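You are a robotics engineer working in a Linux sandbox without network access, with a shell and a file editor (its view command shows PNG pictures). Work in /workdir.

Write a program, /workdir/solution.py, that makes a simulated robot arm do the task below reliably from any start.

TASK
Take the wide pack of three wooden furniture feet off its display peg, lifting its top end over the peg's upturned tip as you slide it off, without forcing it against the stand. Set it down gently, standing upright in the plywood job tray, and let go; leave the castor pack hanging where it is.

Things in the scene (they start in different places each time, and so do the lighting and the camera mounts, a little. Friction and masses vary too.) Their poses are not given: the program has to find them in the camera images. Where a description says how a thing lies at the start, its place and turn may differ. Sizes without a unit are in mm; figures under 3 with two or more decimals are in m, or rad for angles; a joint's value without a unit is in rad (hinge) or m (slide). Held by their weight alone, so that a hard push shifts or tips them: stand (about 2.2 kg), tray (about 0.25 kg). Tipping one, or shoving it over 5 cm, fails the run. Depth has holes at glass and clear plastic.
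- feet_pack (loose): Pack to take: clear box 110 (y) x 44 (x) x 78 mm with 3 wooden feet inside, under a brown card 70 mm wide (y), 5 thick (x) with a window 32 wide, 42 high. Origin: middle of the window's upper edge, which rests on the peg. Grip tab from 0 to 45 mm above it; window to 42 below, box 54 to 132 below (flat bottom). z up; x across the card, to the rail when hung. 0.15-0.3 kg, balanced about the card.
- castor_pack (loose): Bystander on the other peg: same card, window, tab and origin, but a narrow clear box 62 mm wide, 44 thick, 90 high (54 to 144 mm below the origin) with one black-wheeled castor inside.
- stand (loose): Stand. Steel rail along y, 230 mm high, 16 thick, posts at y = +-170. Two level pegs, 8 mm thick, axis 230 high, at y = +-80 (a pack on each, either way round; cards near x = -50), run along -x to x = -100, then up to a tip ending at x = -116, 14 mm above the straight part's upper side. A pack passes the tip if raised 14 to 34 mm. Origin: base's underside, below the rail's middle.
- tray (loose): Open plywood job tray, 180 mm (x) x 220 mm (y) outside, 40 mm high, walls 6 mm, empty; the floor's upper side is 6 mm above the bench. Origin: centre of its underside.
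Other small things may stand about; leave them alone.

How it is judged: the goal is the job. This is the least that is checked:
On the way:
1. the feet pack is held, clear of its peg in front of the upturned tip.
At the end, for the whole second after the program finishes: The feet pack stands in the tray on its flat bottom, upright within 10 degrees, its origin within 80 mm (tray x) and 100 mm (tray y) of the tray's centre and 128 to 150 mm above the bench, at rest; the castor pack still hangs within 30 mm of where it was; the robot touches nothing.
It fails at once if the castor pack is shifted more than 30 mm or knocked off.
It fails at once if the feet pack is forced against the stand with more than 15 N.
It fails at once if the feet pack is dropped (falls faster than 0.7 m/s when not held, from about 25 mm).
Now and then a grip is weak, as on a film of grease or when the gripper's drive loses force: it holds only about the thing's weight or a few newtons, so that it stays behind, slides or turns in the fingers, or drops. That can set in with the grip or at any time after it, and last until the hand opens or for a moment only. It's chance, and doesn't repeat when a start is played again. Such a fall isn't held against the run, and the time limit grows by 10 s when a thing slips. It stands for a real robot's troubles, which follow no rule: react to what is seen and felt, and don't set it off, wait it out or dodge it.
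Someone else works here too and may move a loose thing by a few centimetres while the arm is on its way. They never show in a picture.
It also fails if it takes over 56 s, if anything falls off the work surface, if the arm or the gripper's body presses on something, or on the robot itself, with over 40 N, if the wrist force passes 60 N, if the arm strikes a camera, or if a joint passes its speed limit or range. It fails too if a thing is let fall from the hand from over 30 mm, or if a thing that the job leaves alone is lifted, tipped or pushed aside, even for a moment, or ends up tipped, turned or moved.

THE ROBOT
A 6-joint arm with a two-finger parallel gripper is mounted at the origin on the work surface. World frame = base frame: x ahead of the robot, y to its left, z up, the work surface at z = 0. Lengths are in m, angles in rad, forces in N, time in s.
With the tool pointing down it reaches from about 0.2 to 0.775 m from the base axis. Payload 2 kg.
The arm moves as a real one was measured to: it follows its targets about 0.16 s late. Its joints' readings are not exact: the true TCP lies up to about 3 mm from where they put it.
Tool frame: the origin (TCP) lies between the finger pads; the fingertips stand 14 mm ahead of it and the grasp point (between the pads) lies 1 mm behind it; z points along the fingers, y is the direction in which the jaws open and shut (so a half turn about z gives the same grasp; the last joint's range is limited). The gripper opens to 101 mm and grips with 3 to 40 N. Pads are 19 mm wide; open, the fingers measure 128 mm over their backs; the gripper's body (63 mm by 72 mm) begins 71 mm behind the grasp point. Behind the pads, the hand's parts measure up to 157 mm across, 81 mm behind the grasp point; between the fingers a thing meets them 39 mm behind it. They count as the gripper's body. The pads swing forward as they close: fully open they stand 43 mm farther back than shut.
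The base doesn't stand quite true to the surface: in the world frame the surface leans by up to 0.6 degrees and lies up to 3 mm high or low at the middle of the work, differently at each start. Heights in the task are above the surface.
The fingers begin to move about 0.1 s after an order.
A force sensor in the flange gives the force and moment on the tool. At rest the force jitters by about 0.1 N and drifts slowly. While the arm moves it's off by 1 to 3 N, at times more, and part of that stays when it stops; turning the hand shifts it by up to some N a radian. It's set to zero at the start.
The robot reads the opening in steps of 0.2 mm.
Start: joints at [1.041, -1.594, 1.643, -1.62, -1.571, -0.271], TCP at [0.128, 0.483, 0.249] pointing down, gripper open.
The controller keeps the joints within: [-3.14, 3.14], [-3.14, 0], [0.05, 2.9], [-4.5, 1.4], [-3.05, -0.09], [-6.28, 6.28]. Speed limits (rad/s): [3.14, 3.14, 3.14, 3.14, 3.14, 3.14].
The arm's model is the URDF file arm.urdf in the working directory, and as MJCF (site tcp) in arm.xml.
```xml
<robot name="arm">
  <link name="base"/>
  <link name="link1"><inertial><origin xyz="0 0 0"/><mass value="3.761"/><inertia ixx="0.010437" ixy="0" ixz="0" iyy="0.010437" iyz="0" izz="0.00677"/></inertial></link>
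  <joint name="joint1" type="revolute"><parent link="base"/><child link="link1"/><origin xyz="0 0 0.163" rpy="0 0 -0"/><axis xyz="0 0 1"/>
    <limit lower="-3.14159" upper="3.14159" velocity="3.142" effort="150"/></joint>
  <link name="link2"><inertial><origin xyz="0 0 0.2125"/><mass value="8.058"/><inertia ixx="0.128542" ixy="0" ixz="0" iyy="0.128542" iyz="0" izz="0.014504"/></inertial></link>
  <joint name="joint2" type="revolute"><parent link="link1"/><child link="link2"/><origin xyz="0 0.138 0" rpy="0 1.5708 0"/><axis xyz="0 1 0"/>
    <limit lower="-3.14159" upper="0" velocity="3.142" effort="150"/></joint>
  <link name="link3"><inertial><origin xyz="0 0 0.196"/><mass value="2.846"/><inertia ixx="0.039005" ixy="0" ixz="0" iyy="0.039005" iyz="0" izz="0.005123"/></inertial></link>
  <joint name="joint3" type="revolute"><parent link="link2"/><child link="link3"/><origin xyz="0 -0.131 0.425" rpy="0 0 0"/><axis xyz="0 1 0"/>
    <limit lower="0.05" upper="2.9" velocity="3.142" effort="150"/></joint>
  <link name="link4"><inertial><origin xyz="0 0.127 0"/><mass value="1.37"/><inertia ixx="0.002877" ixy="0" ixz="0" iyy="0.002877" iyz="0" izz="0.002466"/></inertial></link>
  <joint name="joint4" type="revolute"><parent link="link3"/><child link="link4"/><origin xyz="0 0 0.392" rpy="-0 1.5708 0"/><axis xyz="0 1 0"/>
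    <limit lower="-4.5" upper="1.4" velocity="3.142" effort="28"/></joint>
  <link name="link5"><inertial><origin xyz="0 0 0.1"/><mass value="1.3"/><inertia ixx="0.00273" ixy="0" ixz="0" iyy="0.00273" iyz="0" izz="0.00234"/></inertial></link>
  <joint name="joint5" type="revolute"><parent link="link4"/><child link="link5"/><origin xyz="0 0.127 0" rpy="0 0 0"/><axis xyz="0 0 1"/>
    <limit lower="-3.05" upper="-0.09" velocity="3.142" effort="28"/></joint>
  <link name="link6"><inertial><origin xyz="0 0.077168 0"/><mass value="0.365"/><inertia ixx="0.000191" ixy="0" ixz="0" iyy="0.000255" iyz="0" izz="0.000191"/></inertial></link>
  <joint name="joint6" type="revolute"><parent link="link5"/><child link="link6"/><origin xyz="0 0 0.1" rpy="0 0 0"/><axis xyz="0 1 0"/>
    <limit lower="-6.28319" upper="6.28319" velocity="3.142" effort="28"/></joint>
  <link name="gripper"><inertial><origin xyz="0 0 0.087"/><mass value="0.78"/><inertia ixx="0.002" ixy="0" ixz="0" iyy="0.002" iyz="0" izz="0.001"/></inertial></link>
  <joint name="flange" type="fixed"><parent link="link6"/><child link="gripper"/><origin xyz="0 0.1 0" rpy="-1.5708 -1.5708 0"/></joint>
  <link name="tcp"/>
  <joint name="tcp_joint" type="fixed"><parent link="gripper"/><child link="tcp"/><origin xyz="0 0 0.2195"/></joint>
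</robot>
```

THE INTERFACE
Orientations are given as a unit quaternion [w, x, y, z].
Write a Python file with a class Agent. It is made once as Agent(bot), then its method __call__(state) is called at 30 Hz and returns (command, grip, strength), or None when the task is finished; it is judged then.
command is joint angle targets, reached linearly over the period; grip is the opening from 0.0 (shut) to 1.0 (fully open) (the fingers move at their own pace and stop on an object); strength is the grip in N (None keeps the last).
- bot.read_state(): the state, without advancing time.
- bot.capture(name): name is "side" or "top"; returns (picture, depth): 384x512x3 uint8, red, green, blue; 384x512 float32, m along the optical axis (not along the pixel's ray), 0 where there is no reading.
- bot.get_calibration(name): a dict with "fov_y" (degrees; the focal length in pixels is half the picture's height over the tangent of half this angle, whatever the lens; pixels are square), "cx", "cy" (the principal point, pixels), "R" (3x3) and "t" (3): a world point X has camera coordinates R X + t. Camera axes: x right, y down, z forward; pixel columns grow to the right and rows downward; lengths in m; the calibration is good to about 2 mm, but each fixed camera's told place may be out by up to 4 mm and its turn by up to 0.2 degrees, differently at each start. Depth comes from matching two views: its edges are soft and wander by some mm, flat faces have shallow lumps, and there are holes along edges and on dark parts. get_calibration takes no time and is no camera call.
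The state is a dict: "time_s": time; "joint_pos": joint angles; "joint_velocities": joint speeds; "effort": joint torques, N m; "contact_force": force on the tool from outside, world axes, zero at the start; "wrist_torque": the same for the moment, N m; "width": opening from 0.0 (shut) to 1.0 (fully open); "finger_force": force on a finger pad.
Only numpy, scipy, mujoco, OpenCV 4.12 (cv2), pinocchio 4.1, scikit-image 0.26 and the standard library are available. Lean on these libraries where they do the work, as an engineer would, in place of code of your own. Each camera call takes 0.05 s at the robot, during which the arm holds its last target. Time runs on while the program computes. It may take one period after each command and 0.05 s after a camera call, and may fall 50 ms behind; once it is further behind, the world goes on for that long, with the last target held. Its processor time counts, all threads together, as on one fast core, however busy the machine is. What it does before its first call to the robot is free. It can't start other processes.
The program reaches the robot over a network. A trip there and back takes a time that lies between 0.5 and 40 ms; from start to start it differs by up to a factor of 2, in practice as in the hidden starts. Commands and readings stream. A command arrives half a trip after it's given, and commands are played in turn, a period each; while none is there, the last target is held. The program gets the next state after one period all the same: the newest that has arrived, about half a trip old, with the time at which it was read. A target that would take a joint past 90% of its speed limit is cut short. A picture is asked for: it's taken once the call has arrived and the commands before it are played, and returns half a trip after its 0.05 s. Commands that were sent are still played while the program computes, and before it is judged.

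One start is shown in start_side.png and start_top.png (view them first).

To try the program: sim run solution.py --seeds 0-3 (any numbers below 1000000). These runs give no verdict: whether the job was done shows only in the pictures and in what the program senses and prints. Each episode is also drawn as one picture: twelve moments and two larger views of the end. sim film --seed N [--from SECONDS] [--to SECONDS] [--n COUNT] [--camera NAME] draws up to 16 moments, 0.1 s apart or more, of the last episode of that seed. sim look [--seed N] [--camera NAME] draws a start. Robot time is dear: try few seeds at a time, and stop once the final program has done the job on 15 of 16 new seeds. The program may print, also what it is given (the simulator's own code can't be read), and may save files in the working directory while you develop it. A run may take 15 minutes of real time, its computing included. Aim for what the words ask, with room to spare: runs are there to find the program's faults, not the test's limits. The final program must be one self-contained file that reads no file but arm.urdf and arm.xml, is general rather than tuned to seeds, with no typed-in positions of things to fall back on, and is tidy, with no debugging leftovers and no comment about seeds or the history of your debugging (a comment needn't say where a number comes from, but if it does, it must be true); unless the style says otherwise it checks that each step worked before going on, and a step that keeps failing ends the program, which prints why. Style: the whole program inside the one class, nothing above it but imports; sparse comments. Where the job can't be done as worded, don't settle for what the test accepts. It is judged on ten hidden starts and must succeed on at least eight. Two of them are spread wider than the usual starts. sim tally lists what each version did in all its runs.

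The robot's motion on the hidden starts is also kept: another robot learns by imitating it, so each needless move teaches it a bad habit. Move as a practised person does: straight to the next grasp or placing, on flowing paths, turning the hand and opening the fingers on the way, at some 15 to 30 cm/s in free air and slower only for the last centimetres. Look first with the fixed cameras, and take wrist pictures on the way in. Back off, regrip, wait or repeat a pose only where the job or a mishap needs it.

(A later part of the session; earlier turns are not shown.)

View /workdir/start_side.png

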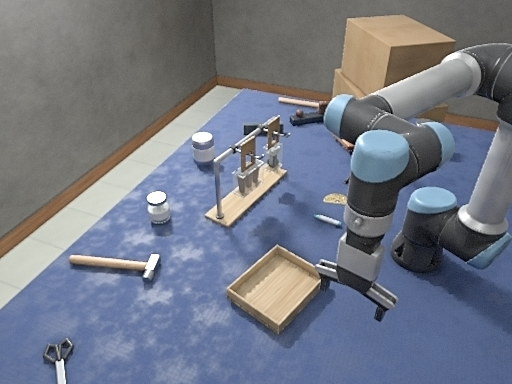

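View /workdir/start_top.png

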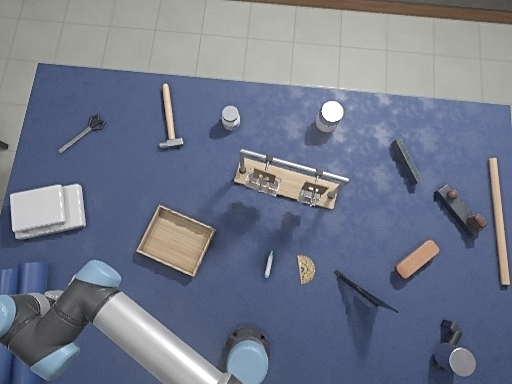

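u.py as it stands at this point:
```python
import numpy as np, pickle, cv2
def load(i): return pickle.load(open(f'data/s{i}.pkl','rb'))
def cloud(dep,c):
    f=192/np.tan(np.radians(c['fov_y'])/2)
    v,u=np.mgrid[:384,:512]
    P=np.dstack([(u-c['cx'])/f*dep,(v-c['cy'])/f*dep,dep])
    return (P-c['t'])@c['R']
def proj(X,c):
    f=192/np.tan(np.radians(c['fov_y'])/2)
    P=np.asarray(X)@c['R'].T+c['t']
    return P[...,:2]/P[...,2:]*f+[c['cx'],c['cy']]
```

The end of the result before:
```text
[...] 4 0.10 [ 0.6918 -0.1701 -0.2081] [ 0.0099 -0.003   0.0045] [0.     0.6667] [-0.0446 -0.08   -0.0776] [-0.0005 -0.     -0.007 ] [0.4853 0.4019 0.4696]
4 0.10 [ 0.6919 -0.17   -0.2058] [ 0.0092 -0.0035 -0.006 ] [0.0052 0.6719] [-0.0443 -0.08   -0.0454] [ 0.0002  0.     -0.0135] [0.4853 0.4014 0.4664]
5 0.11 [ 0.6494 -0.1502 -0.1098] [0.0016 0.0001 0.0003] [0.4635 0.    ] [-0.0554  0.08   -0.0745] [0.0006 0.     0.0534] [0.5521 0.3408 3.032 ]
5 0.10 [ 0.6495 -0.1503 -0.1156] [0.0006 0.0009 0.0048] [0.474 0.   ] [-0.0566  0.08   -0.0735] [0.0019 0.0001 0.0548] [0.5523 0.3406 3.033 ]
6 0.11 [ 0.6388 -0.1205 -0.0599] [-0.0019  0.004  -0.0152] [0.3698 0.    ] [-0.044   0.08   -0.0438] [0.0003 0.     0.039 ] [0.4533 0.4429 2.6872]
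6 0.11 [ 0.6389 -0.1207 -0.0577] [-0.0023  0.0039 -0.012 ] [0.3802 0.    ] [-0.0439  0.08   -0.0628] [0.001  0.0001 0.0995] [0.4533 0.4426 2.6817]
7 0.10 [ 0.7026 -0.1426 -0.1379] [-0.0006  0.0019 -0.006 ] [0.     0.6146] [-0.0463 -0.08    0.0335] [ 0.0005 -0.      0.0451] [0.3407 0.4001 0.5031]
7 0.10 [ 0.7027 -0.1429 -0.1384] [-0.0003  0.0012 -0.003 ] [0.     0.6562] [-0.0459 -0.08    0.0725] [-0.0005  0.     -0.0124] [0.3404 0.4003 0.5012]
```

```bash
cd /workdir; cat solution.py hook.py > dev.py; sim run dev.py --seeds 0-3
```

```text
seed 0: ran (14.1 s, 0.11 s of it while the program computed)
  peaks (forces smoothed over 0.04 s; joint_speed as a share of its limit): {'wrist_N': 4.4, 'joint_speed': 0.25}
  printed:
    stand [ 0.0004 -0.0011]
    pack [-0.0011  0.0003]
    [0.51354252 0.44283078 0.        ] [0.51317629 0.44336883 0.        ]
    touch 0.0004575082763446092
    log 16545 t 12.6333
seed 1: ran (13.45 s, 0.12 s of it while the program computed)
  peaks (forces smoothed over 0.04 s; joint_speed as a share of its limit): {'wrist_N': 22.83, 'joint_speed': 0.29}
  printed:
    stand [0.0002 0.0006]
    pack [0.0007 0.0002]
    [0.37862942 0.31460678 0.        ] [0.37873104 0.31511116 0.        ]
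    touch -0.0011577661649646853
    log 29123 t 12.0
seed 2: ran (13.49 s, 0.1 s of it while the program computed)
  peaks (forces smoothed over 0.04 s; joint_speed as a share of its limit): {'wrist_N': 19.22, 'joint_speed': 0.24}; upsets: ['tray was moved 19 mm at 9.5 s']
  printed:
    stand [-0.0001  0.0002]
    pack [-0.0013  0.0003]
    [0.4670299  0.41054021 0.        ] [0.46695099 0.41025803 0.        ]
    touch 0.0002709117887548518
    log 83456 t 12.025
seed 3: ran (13.28 s, 0.11 s of it while the program computed)
  peaks (forces smoothed over 0.04 s; joint_speed as a share of its limit): {'wrist_N': 5.33, 'joint_speed': 0.28}; upsets: ['tray was moved 25 mm at 8.7 s']
  printed:
    stand [0.0003 0.    ]
    pack [-0.0003 -0.    ]
    [0.40417432 0.41854139 0.        ] [0.39114876 0.44074733 0.        ]
    touch 0.0012484373178867358
    log 42149 t 11.8417
seed 0 drawn, picture: /workdir/pics/film_12_0.png
seed 1 drawn, picture: /workdir/pics/film_12_1.png
seed 2 drawn, picture: /workdir/pics/film_12_2.png
seed 3 drawn, picture: /workdir/pics/film_12_3.png
4 run
```

View /workdir/pics/film_12_2.png

```bash
cd /workdir; python -c "import matplotlib; print(1)"; cat > lg.py <<'E'
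import pickle,sys,numpy as np
np.set_printoptions(precision=2,suppress=True,linewidth=200,floatmode='fixed',sign=' ')
d=pickle.load(open(f'data/r{sys.argv[1]}.pkl','rb')); a,b,k=float(sys.argv[2]),float(sys.argv[3]),int(sys.argv[4])
print([(n,s['time_s']) for n,_,s in d['caps']])
for st,r,T,H,ph in d['log'][::k]:
    if a<=st['time_s']<=b and r: print('%.2f'%st['time_s'],(H[:3,3]*1000).round(1),'%.1f'%(T[2,3]*1000),'F',st['contact_force'],'M',st['wrist_torque'],'w %.1f/%.0f ff %.1f'%(st['width']*101,r[1]*101,st['finger_force']),ph)
E
python lg.py 29123 2.5 12 2
cat > caps.py <<'E'
from u import *
import sys
rows=[]
for t in sys.argv[1:]:
    d=pickle.load(open(f'data/r{t}.pkl','rb')); rows.append(np.hstack([c[1][0][40:340,100:420] for c in d['caps'][2:8]]))
cv2.imwrite('pics/caps.png',np.vstack(rows)[...,::-1])
E
python caps.py 16545 29123 83456 42149
```

View /workdir/pics/caps.png

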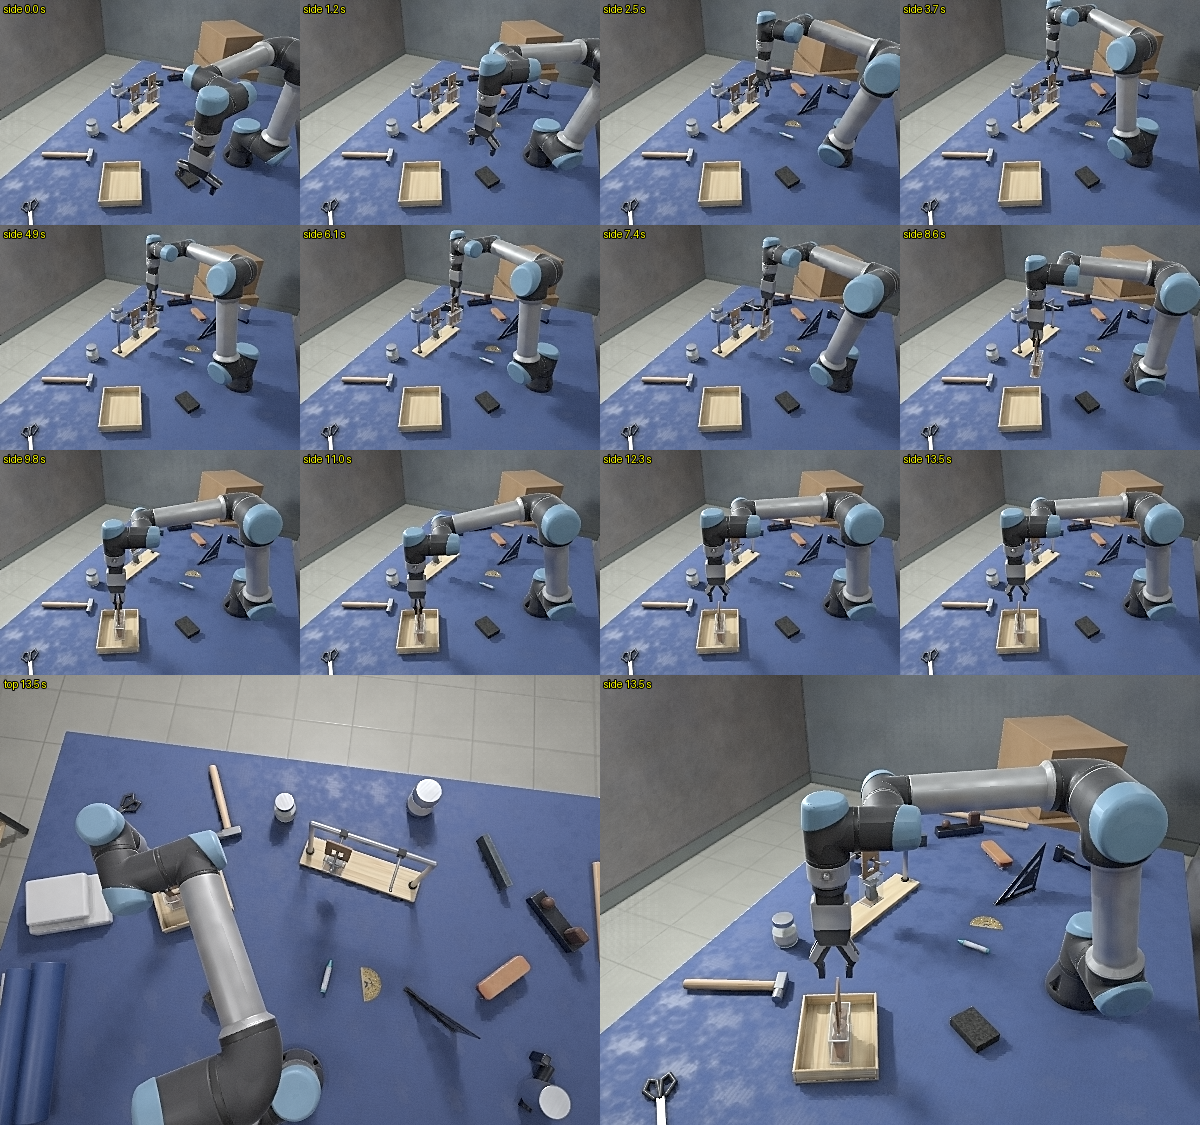

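```text
[('top', 0.0583), ('side', 0.1333), ('side', 3.8167), ('side', 6.0917), ('top', 6.1583), ('side', 9.3667), ('side', 12.0667), ('top', 12.1417)]
2.52 [ 481.00   96.70  308.70] 314.9 F [ 1.02  1.85  0.93] M [ 0.01 -0.01 -0.01] w 49.1/46 ff 0.0 move
2.58 [ 493.50   83.10  310.80] 317.0 F [ 1.51  2.51 -0.23] M [-0.01  0.01 -0.02] w 47.5/44 ff 0.0 move
2.65 [ 506.00   69.50  313.00] 319.1 F [ 1.54  2.03  0.63] M [ 0.01  0.01 -0.01] w 45.8/42 ff 0.0 move
2.72 [ 518.40   55.90  315.10] 321.3 F [ 1.53  1.35  0.09] M [ 0.00  0.01 -0.01] w 44.2/42 ff 0.0 move
2.78 [ 530.90   42.30  317.30] 323.4 F [ 1.35  2.51  1.08] M [ 0.01 -0.00 -0.01] w 42.7/42 ff 0.0 move
2.85 [ 543.30   28.70  319.50] 325.5 F [ 1.89  1.77  0.20] M [ 0.01 -0.00 -0.02] w 42.0/42 ff 0.0 move
2.92 [ 555.80   15.00  321.60] 327.7 F [ 0.97  1.54 -0.35] M [-0.00 -0.00 -0.01] w 42.0/42 ff 0.0 move
2.98 [ 568.30    1.40  323.80] 329.8 F [ 0.84  2.07 -0.37] M [ 0.01 -0.01 -0.02] w 42.0/42 ff 0.0 move
3.05 [580.80 -12.20 326.00] 331.9 F [ 1.46  1.24 -0.61] M [ 0.01 -0.02 -0.03] w 42.0/42 ff 0.0 move
3.12 [593.20 -25.80 328.10] 334.0 F [ 2.40  1.95  0.22] M [ 0.01 -0.01 -0.03] w 42.0/42 ff 0.0 move
3.18 [605.70 -39.40 330.30] 336.1 F [ 1.40  2.25 -0.24] M [ 0.02 -0.01 -0.02] w 42.0/42 ff 0.0 move
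3.25 [618.20 -53.10 332.50] 337.9 F [ 2.39  2.95 -0.91] M [ 0.01 -0.02 -0.03] w 42.0/42 ff 0.0 move
3.32 [630.60 -66.60 334.60] 337.1 F [ 1.42  2.45 -0.28] M [-0.00 -0.03 -0.02] w 42.0/42 ff 0.0 move
3.38 [642.40 -79.60 336.40] 333.9 F [ 1.76  1.14  0.06] M [-0.03 -0.06 -0.01] w 42.0/42 ff 0.0 move
3.45 [653.10 -91.30 337.00] 328.5 F [ 2.09  2.35  1.09] M [-0.06 -0.09 -0.03] w 42.0/42 ff 0.0 move
3.52 [ 662.00 -101.20  335.60] 320.7 F [ 1.25  2.24  0.62] M [-0.07 -0.09 -0.03] w 42.0/42 ff 0.0 move
3.58 [ 669.00 -109.10  332.10] 310.9 F [ 1.84  2.04 -0.30] M [-0.07 -0.09 -0.03] w 42.0/42 ff 0.0 move
3.65 [ 674.40 -115.10  326.50] 302.9 F [ 1.94  2.13 -0.02] M [-0.06 -0.08 -0.02] w 42.0/42 ff 0.0 move
3.72 [ 678.20 -119.30  318.90] 298.0 F [ 2.23  2.12  0.20] M [-0.06 -0.07 -0.03] w 42.0/42 ff 0.0 move
3.85 [ 681.50 -123.10  304.30] 293.3 F [ 2.29  2.58 -0.91] M [-0.02 -0.05 -0.02] w 42.0/42 ff 0.0 move
3.92 [ 682.00 -123.60  300.50] 288.0 F [ 1.63  2.73  0.11] M [ 0.00 -0.02 -0.03] w 42.0/42 ff 0.0 move
3.98 [ 682.30 -123.90  297.00] 282.7 F [ 1.55  2.71  0.45] M [ 0.01 -0.01 -0.03] w 42.0/42 ff 0.0 move
4.05 [ 682.50 -124.00  292.60] 277.4 F [ 1.76  2.93  0.25] M [ 0.02 -0.01 -0.02] w 42.0/42 ff 0.0 move
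4.12 [ 682.50 -124.10  287.70] 272.0 F [ 2.34  2.35  0.49] M [ 0.01 -0.02 -0.04] w 42.0/42 ff 0.0 move
4.18 [ 682.50 -124.10  282.60] 266.7 F [ 1.93  2.20  0.27] M [ 0.02 -0.01 -0.03] w 42.0/42 ff 0.0 move
4.25 [ 682.50 -124.10  277.30] 261.5 F [ 1.75  2.04 -0.01] M [ 0.00 -0.01 -0.03] w 42.0/42 ff 0.0 move
4.32 [ 682.50 -124.10  272.00] 258.5 F [ 2.21  2.37  0.16] M [ 0.02 -0.00 -0.02] w 42.0/42 ff 0.0 move
4.38 [ 682.50 -124.10  266.90] 258.0 F [ 1.79  2.88  0.02] M [ 0.01 -0.01 -0.03] w 42.0/0 ff 0.0 
4.45 [ 682.50 -124.00  262.50] 258.0 F [ 1.72  2.04 -0.25] M [ 0.00 -0.01 -0.04] w 42.0/0 ff 0.0 
4.52 [ 682.40 -124.00  260.00] 258.0 F [ 2.28  2.25 -0.31] M [ 0.01 -0.02 -0.03] w 40.9/0 ff 0.0 
4.58 [ 682.40 -124.00  258.90] 258.0 F [ 2.07  2.42  0.06] M [ 0.01 -0.03 -0.03] w 32.6/0 ff 0.0 
4.65 [ 682.50 -124.00  258.40] 258.0 F [ 1.89  2.03  0.23] M [ 0.01 -0.02 -0.03] w 24.2/0 ff 0.0 
4.72 [ 682.50 -124.10  258.20] 258.0 F [ 1.76  2.56  0.02] M [ 0.01 -0.01 -0.02] w 15.8/0 ff 0.0 
4.78 [ 682.50 -124.10  258.10] 258.0 F [ 1.89  2.63 -0.02] M [ 0.02 -0.02 -0.02] w 7.3/0 ff 0.0 
4.85 [ 682.50 -124.00  258.20] 258.0 F [ 3.14  3.97  1.58] M [ 0.48 -0.38 -0.03] w 4.0/0 ff 26.3 
4.92 [ 682.60 -124.00  258.20] 258.0 F [ 3.16  2.88  1.57] M [ 0.20 -0.39 -0.03] w 4.0/0 ff 26.3 
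4.98 [ 682.60 -124.00  258.30] 258.0 F [ 2.75  2.42  1.85] M [ 0.17 -0.38 -0.03] w 4.0/0 ff 26.3 
5.05 [ 682.60 -124.00  258.20] 258.0 F [ 2.92  2.77  1.86] M [ 0.16 -0.38 -0.02] w 4.0/0 ff 26.3 
5.12 [ 682.60 -124.00  258.20] 258.0 F [ 3.12  2.74  1.92] M [ 0.17 -0.38 -0.03] w 4.0/0 ff 26.3 
5.18 [ 682.60 -124.00  258.20] 258.0 F [ 2.90  2.86  1.95] M [ 0.18 -0.38 -0.04] w 4.0/0 ff 26.3 
5.25 [ 682.60 -124.00  258.20] 258.0 F [ 2.78  2.64  1.69] M [ 0.17 -0.39 -0.03] w 4.0/0 ff 26.3 
5.32 [ 682.60 -124.00  258.20] 258.0 F [ 3.03  2.65  2.09] M [ 0.18 -0.38 -0.04] w 4.0/0 ff 26.3 
5.38 [ 682.60 -124.00  258.20] 258.4 F [ 2.92  2.76  2.07] M [ 0.17 -0.37 -0.02] w 4.0/0 ff 26.3 move
5.45 [ 682.60 -124.00  258.20] 261.5 F [ 2.87  2.62  1.61] M [ 0.17 -0.39 -0.02] w 4.0/0 ff 26.3 move
5.52 [ 682.50 -124.00  258.40] 266.8 F [ 2.76  2.30 -0.66] M [ 0.06 -0.27 -0.02] w 4.0/0 ff 26.0 move
5.58 [ 682.30 -124.00  259.60] 272.2 F [ 1.55  2.45 -3.38] M [ 0.03  0.07 -0.03] w 4.0/0 ff 25.6 move
5.65 [ 682.30 -124.00  262.70] 277.4 F [ 1.81  2.47 -4.03] M [-0.00 -0.00 -0.03] w 4.0/0 ff 25.6 move
5.72 [ 682.30 -124.00  267.20] 280.8 F [ 1.63  2.39 -3.71] M [ 0.02 -0.04 -0.03] w 4.0/0 ff 25.7 move
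5.78 [ 681.80 -124.20  272.00] 282.0 F [ 2.54  2.40 -3.23] M [ 0.04 -0.10 -0.04] w 4.0/0 ff 25.7 move
5.85 [ 680.10 -124.60  276.20] 282.0 F [ 2.34  2.51 -2.75] M [ 0.04 -0.13 -0.04] w 4.0/0 ff 25.7 move
5.92 [ 676.80 -125.40  279.00] 282.0 F [ 1.87  2.84 -2.77] M [ 0.03 -0.08 -0.04] w 4.0/0 ff 25.7 move
5.98 [ 672.50 -126.40  280.50] 282.0 F [ 1.05  2.03 -2.87] M [ 0.02 -0.04 -0.02] w 4.0/0 ff 25.7 move
6.19 [ 660.10 -129.20  281.70] 282.0 F [ 1.43  2.62 -3.13] M [-0.03  0.08 -0.03] w 4.0/0 ff 25.7 move
6.26 [ 658.70 -129.50  281.70] 282.0 F [ 2.13  3.09 -2.83] M [ 0.04 -0.11 -0.02] w 4.0/0 ff 25.7 move
6.33 [ 656.00 -130.10  281.60] 282.0 F [ 2.52  2.87 -3.25] M [ 0.05 -0.17 -0.02] w 4.0/0 ff 25.7 move
6.39 [ 651.10 -131.30  281.50] 282.0 F [ 2.20  3.01 -2.62] M [ 0.04 -0.14 -0.03] w 4.0/0 ff 25.7 move
6.46 [ 644.40 -132.90  281.60] 282.0 F [ 2.41  2.53 -3.28] M [ 0.03 -0.06 -0.04] w 4.0/0 ff 25.7 move
6.53 [ 636.70 -134.70  281.70] 282.0 F [ 2.65  2.16 -2.86] M [ 0.02 -0.04 -0.04] w 4.0/0 ff 25.7 move
6.59 [ 628.60 -136.60  281.70] 282.0 F [ 2.15  2.35 -3.00] M [ 0.02 -0.02 -0.04] w 4.0/0 ff 25.7 move
6.66 [ 620.40 -138.50  281.80] 282.0 F [ 1.71  2.29 -2.95] M [ 0.02 -0.01 -0.03] w 4.0/0 ff 25.7 move
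6.72 [ 612.00 -140.40  281.80] 282.0 F [ 2.14  1.74 -2.52] M [ 0.02 -0.01 -0.03] w 4.0/0 ff 25.7 move
6.79 [ 603.60 -142.40  281.80] 282.0 F [ 2.12  2.58 -3.54] M [ 0.01 -0.01 -0.04] w 4.0/0 ff 25.7 move
6.86 [ 595.20 -144.30  281.90] 282.0 F [ 2.64  3.15 -3.03] M [-0.00 -0.04 -0.03] w 4.0/0 ff 25.7 move
6.92 [ 586.40 -145.90  281.80] 282.0 F [ 2.12  2.65 -2.98] M [-0.04 -0.06 -0.04] w 4.0/0 ff 25.7 move
6.99 [ 576.80 -146.70  281.80] 282.0 F [ 2.61  1.91 -2.97] M [-0.09 -0.08 -0.05] w 4.0/0 ff 25.7 move
7.06 [ 566.60 -146.00  281.80] 282.0 F [ 2.21  1.37 -3.20] M [-0.13 -0.01 -0.04] w 4.0/0 ff 25.7 move
7.12 [ 556.40 -143.30  281.90] 282.0 F [ 1.39  1.97 -2.08] M [-0.15  0.06 -0.03] w 4.0/0 ff 25.7 move
7.19 [ 546.90 -137.90  281.90] 282.0 F [ 1.35  1.42 -3.04] M [-0.18  0.07 -0.03] w 4.0/0 ff 25.7 move
7.26 [ 538.50 -129.70  281.90] 282.0 F [ 1.47  0.52 -3.11] M [-0.22  0.07 -0.04] w 4.0/0 ff 25.7 move
7.33 [ 531.30 -118.20  281.90] 282.0 F [ 1.18  0.41 -2.64] M [-0.18  0.04 -0.02] w 4.0/0 ff 25.7 move
7.39 [ 524.90 -104.00  281.90] 282.0 F [ 1.24  0.74 -3.20] M [-0.09  0.01 -0.02] w 4.0/0 ff 25.7 move
7.46 [518.80 -88.20 281.90] 282.0 F [ 2.10  1.25 -1.95] M [-0.03  0.01 -0.03] w 4.0/0 ff 25.7 move
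7.53 [512.90 -71.60 281.90] 282.0 F [ 0.95  1.08 -3.26] M [-0.02 -0.00 -0.02] w 4.0/0 ff 25.7 move
7.59 [507.00 -54.80 281.90] 282.0 F [ 1.44  1.39 -3.38] M [-0.00 -0.01 -0.03] w 4.0/0 ff 25.7 move
7.66 [501.00 -37.80 281.90] 282.0 F [ 0.65  0.66 -2.53] M [ 0.00 -0.01 -0.03] w 4.0/0 ff 25.7 move
7.72 [495.10 -20.80 281.90] 282.0 F [ 1.92  0.92 -2.52] M [ 0.02 -0.01 -0.02] w 4.0/0 ff 25.7 move
7.79 [489.20  -3.70 281.90] 282.0 F [ 0.80  0.59 -2.17] M [ 0.01 -0.01 -0.03] w 4.0/0 ff 25.7 move
7.86 [ 483.40   13.30  281.90] 282.0 F [ 0.94  1.06 -3.20] M [-0.00 -0.02 -0.03] w 4.0/0 ff 25.7 move
7.92 [ 477.50   30.40  281.80] 282.0 F [ 0.86  0.38 -2.29] M [ 0.02 -0.01 -0.01] w 4.0/0 ff 25.7 move
7.99 [ 471.60   47.40  281.80] 282.0 F [ 0.91  1.30 -1.72] M [ 0.01 -0.01 -0.01] w 4.0/0 ff 25.7 move
8.06 [ 465.70   64.50  281.80] 282.0 F [ 0.25  2.50 -2.88] M [ 0.01 -0.00 -0.01] w 4.0/0 ff 25.7 move
8.12 [ 459.80   81.50  281.80] 282.0 F [ 1.83  0.80 -2.96] M [ 0.00 -0.01 -0.01] w 4.0/0 ff 25.7 move
8.19 [ 453.90   98.50  281.80] 282.0 F [ 0.86  1.77 -3.60] M [ 0.00 -0.01 -0.01] w 4.0/0 ff 25.7 move
8.26 [ 448.00  115.60  281.80] 282.0 F [ 0.38 -0.07 -2.99] M [-0.00 -0.01 -0.01] w 4.0/0 ff 25.7 move
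8.32 [ 442.10  132.60  281.80] 282.0 F [ 0.30  1.05 -2.88] M [ 0.01 -0.00 -0.01] w 4.0/0 ff 25.7 move
8.39 [ 436.20  149.70  281.80] 282.0 F [ 0.55  0.22 -2.68] M [-0.01 -0.00 -0.00] w 4.0/0 ff 25.7 move
8.46 [ 430.30  166.70  281.80] 282.0 F [ 0.54  0.36 -2.97] M [ 0.01 -0.01  0.00] w 4.0/0 ff 25.7 move
8.53 [ 424.40  183.70  281.80] 282.0 F [ 0.21  0.40 -3.43] M [-0.00 -0.01 -0.00] w 4.0/0 ff 25.7 move
8.59 [ 418.60  200.80  281.80] 282.0 F [ 0.15  0.86 -3.20] M [ 0.00 -0.01 -0.00] w 4.0/0 ff 25.7 move
8.66 [ 412.70  217.80  281.80] 280.4 F [-0.34  0.31 -3.48] M [-0.00 -0.01 -0.00] w 4.0/0 ff 25.7 move
8.72 [ 406.80  234.80  281.70] 276.4 F [ 0.36  0.07 -3.25] M [ 0.02  0.01 -0.00] w 4.0/0 ff 25.7 move
8.79 [ 401.10  251.40  281.00] 270.2 F [ 0.26  0.35 -2.59] M [ 0.11  0.02 -0.00] w 4.0/0 ff 25.7 move
8.86 [ 395.80  266.60  278.80] 261.9 F [-0.40 -0.17 -1.67] M [ 0.16  0.03 -0.00] w 4.0/0 ff 25.7 move
8.93 [ 391.20  279.60  274.50] 251.3 F [-0.89  0.79 -2.81] M [ 0.15  0.04 -0.02] w 4.0/0 ff 25.7 move
8.99 [ 387.40  290.40  268.30] 238.0 F [-0.36  0.37 -2.32] M [ 0.15  0.04 -0.01] w 4.0/0 ff 25.7 move
9.06 [ 384.40  299.00  259.90] 224.8 F [ 0.28  0.15 -2.24] M [ 0.13  0.05 -0.01] w 4.0/0 ff 25.7 move
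9.12 [ 382.10  305.60  249.10] 214.6 F [-0.95  0.73 -1.70] M [ 0.15  0.02 -0.01] w 4.0/0 ff 25.7 move
9.19 [ 380.50  310.00  237.00] 206.9 F [-0.28  0.53 -2.11] M [ 0.15  0.02 -0.00] w 4.0/0 ff 25.7 move
9.26 [ 379.50  312.50  225.60] 202.0 F [-0.51  0.69 -3.03] M [ 0.10  0.02  0.01] w 4.0/0 ff 25.7 move
9.40 [ 378.50  314.10  208.10] 197.4 F [-0.61  0.25 -4.33] M [ 0.01 -0.02 -0.00] w 4.6/0 ff 11.2 move
9.47 [ 378.50  314.30  204.30] 192.1 F [-0.17 -0.09 -2.80] M [-0.01 -0.01 -0.00] w 4.6/0 ff 11.3 move
9.53 [ 378.60  314.50  200.80] 186.8 F [-0.78  0.11 -2.38] M [ 0.01 -0.04 -0.00] w 4.6/0 ff 11.3 move
9.60 [ 378.60  314.60  196.40] 181.5 F [-0.35  0.35 -2.19] M [ 0.00 -0.02  0.00] w 4.6/0 ff 11.3 move
9.67 [ 378.50  314.60  191.50] 176.2 F [ 0.08 -0.25 -2.62] M [-0.01 -0.02  0.00] w 4.6/0 ff 11.3 move
9.73 [ 378.50  314.60  186.40] 171.3 F [-0.29 -0.09 -2.22] M [ 0.01 -0.02  0.01] w 4.6/0 ff 11.3 move
9.80 [ 378.50  314.60  181.20] 169.0 F [-0.83 -0.59 -1.93] M [-0.00 -0.02 -0.00] w 4.6/0 ff 11.3 move
9.87 [ 378.50  314.50  176.20] 168.2 F [-0.20 -0.35 -3.22] M [ 0.01 -0.01  0.01] w 4.6/0 ff 11.3 move
9.93 [ 378.40  314.50  172.30] 167.4 F [-0.28  0.04 -3.35] M [-0.01 -0.01  0.00] w 4.6/0 ff 11.3 move
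10.00 [ 378.40  314.50  170.00] 166.6 F [-0.22 -0.11 -3.31] M [-0.01 -0.01  0.00] w 4.6/0 ff 11.3 move
10.07 [ 378.50  314.50  168.50] 165.8 F [-0.07 -0.07 -2.95] M [-0.01 -0.01  0.01] w 4.6/0 ff 11.3 move
10.13 [ 378.50  314.50  167.40] 165.0 F [-0.25 -0.29 -2.43] M [ 0.00 -0.02 -0.01] w 4.6/0 ff 11.3 move
10.20 [ 378.50  314.50  166.50] 164.2 F [ 0.21 -0.28 -2.32] M [ 0.00 -0.02 -0.02] w 4.6/0 ff 11.3 move
10.27 [ 378.50  314.50  165.60] 163.5 F [ 0.07 -0.36 -2.75] M [ 0.00 -0.01  0.00] w 4.6/0 ff 11.3 move
10.33 [ 378.50  314.50  164.80] 162.7 F [-0.14 -0.24 -2.83] M [-0.00 -0.01 -0.00] w 4.6/0 ff 11.3 move
10.40 [ 378.50  314.50  164.00] 161.9 F [-0.07 -0.08 -2.63] M [-0.00 -0.01  0.01] w 4.6/0 ff 11.3 move
10.47 [ 378.50  314.50  163.20] 161.1 F [-0.08 -0.09 -2.53] M [ 0.01 -0.01 -0.01] w 4.6/0 ff 11.3 move
10.53 [ 378.50  314.60  162.40] 160.3 F [-0.06  0.01 -2.79] M [ 0.01 -0.01  0.01] w 4.6/0 ff 11.3 move
10.60 [ 378.50  314.50  161.60] 159.5 F [ 0.22 -0.03 -2.80] M [-0.00 -0.01 -0.01] w 4.6/0 ff 11.3 move
10.67 [ 378.50  314.60  160.80] 159.1 F [-0.21  1.83  2.32] M [ 0.51  0.01 -0.01] w 4.6/0 ff 12.1 
10.73 [ 378.80  314.80  160.60] 159.1 F [-3.10 -1.25 13.78] M [-0.40  1.08  0.00] w 4.6/0 ff 13.7 
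10.80 [ 379.00  314.80  160.60] 159.1 F [-4.82 -2.66 19.38] M [-0.81  1.64  0.00] w 4.6/0 ff 14.5 
10.87 [ 379.10  314.80  160.60] 159.1 F [-5.29 -2.97 21.16] M [-0.93  1.83 -0.00] w 4.6/42 ff 14.6 
10.93 [ 379.10  314.80  160.60] 159.1 F [-5.50 -3.46 22.09] M [-1.01  1.93  0.00] w 4.6/42 ff 14.6 
11.00 [ 379.10  314.80  160.50] 159.1 F [-0.33 -0.42  0.79] M [ 0.02  0.04 -0.01] w 5.9/42 ff 0.0 
11.07 [ 378.70  314.60  159.40] 159.1 F [-0.17 -0.00  0.00] M [-0.00  0.00 -0.01] w 13.9/42 ff 0.0 
11.13 [ 378.60  314.60  159.20] 159.1 F [-0.12  0.06  0.25] M [-0.01 -0.01 -0.00] w 22.4/42 ff 0.0 
11.20 [ 378.60  314.60  159.10] 159.1 F [ 0.08 -0.07  0.06] M [-0.01 -0.02  0.00] w 30.8/42 ff 0.0 
11.27 [ 378.60  314.60  159.10] 159.1 F [-0.12 -0.06 -0.05] M [-0.01  0.00 -0.00] w 39.2/42 ff 0.0 
11.33 [ 378.60  314.60  159.10] 159.1 F [-0.13 -0.07 -0.03] M [ 0.00 -0.01 -0.01] w 42.0/42 ff 0.0 
11.40 [ 378.60  314.60  159.10] 160.8 F [-0.01 -0.05  0.17] M [-0.01 -0.02 -0.01] w 42.0/42 ff 0.0 move
11.47 [ 378.60  314.60  159.20] 165.6 F [ 0.24 -0.15 -0.35] M [-0.01 -0.01  0.00] w 42.0/42 ff 0.0 move
11.53 [ 378.50  314.60  160.00] 173.6 F [ 0.06 -0.55 -0.52] M [-0.01 -0.01 -0.00] w 42.0/42 ff 0.0 move
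11.60 [ 378.50  314.50  162.70] 185.0 F [-0.69  0.12 -1.01] M [-0.01 -0.00  0.01] w 42.0/42 ff 0.0 move
11.67 [ 378.50  314.50  167.90] 199.3 F [-0.82 -1.01 -1.41] M [-0.01 -0.01 -0.00] w 42.0/42 ff 0.0 move
11.73 [ 378.60  314.50  176.20] 212.2 F [-0.05 -0.42 -1.40] M [-0.01  0.01 -0.00] w 42.0/42 ff 0.0 move
11.80 [ 378.70  314.60  187.30] 221.9 F [-0.35  0.01 -0.62] M [-0.01  0.00  0.01] w 42.0/42 ff 0.0 move
11.87 [ 378.90  314.70  199.60] 228.4 F [-0.80 -0.11  0.31] M [ 0.00 -0.00 -0.00] w 42.0/42 ff 0.0 move
11.93 [ 379.00  314.80  210.80] 231.1 F [-0.03 -0.48  1.04] M [-0.00 -0.02  0.00] w 42.0/42 ff 0.0 move
Traceback (most recent call last):
  File "<string>", line 1, in <module>
    import matplotlib; print(1)
    ^^^^^^^^^^^^^^^^^
ModuleNotFoundError: No module named 'matplotlib'
```

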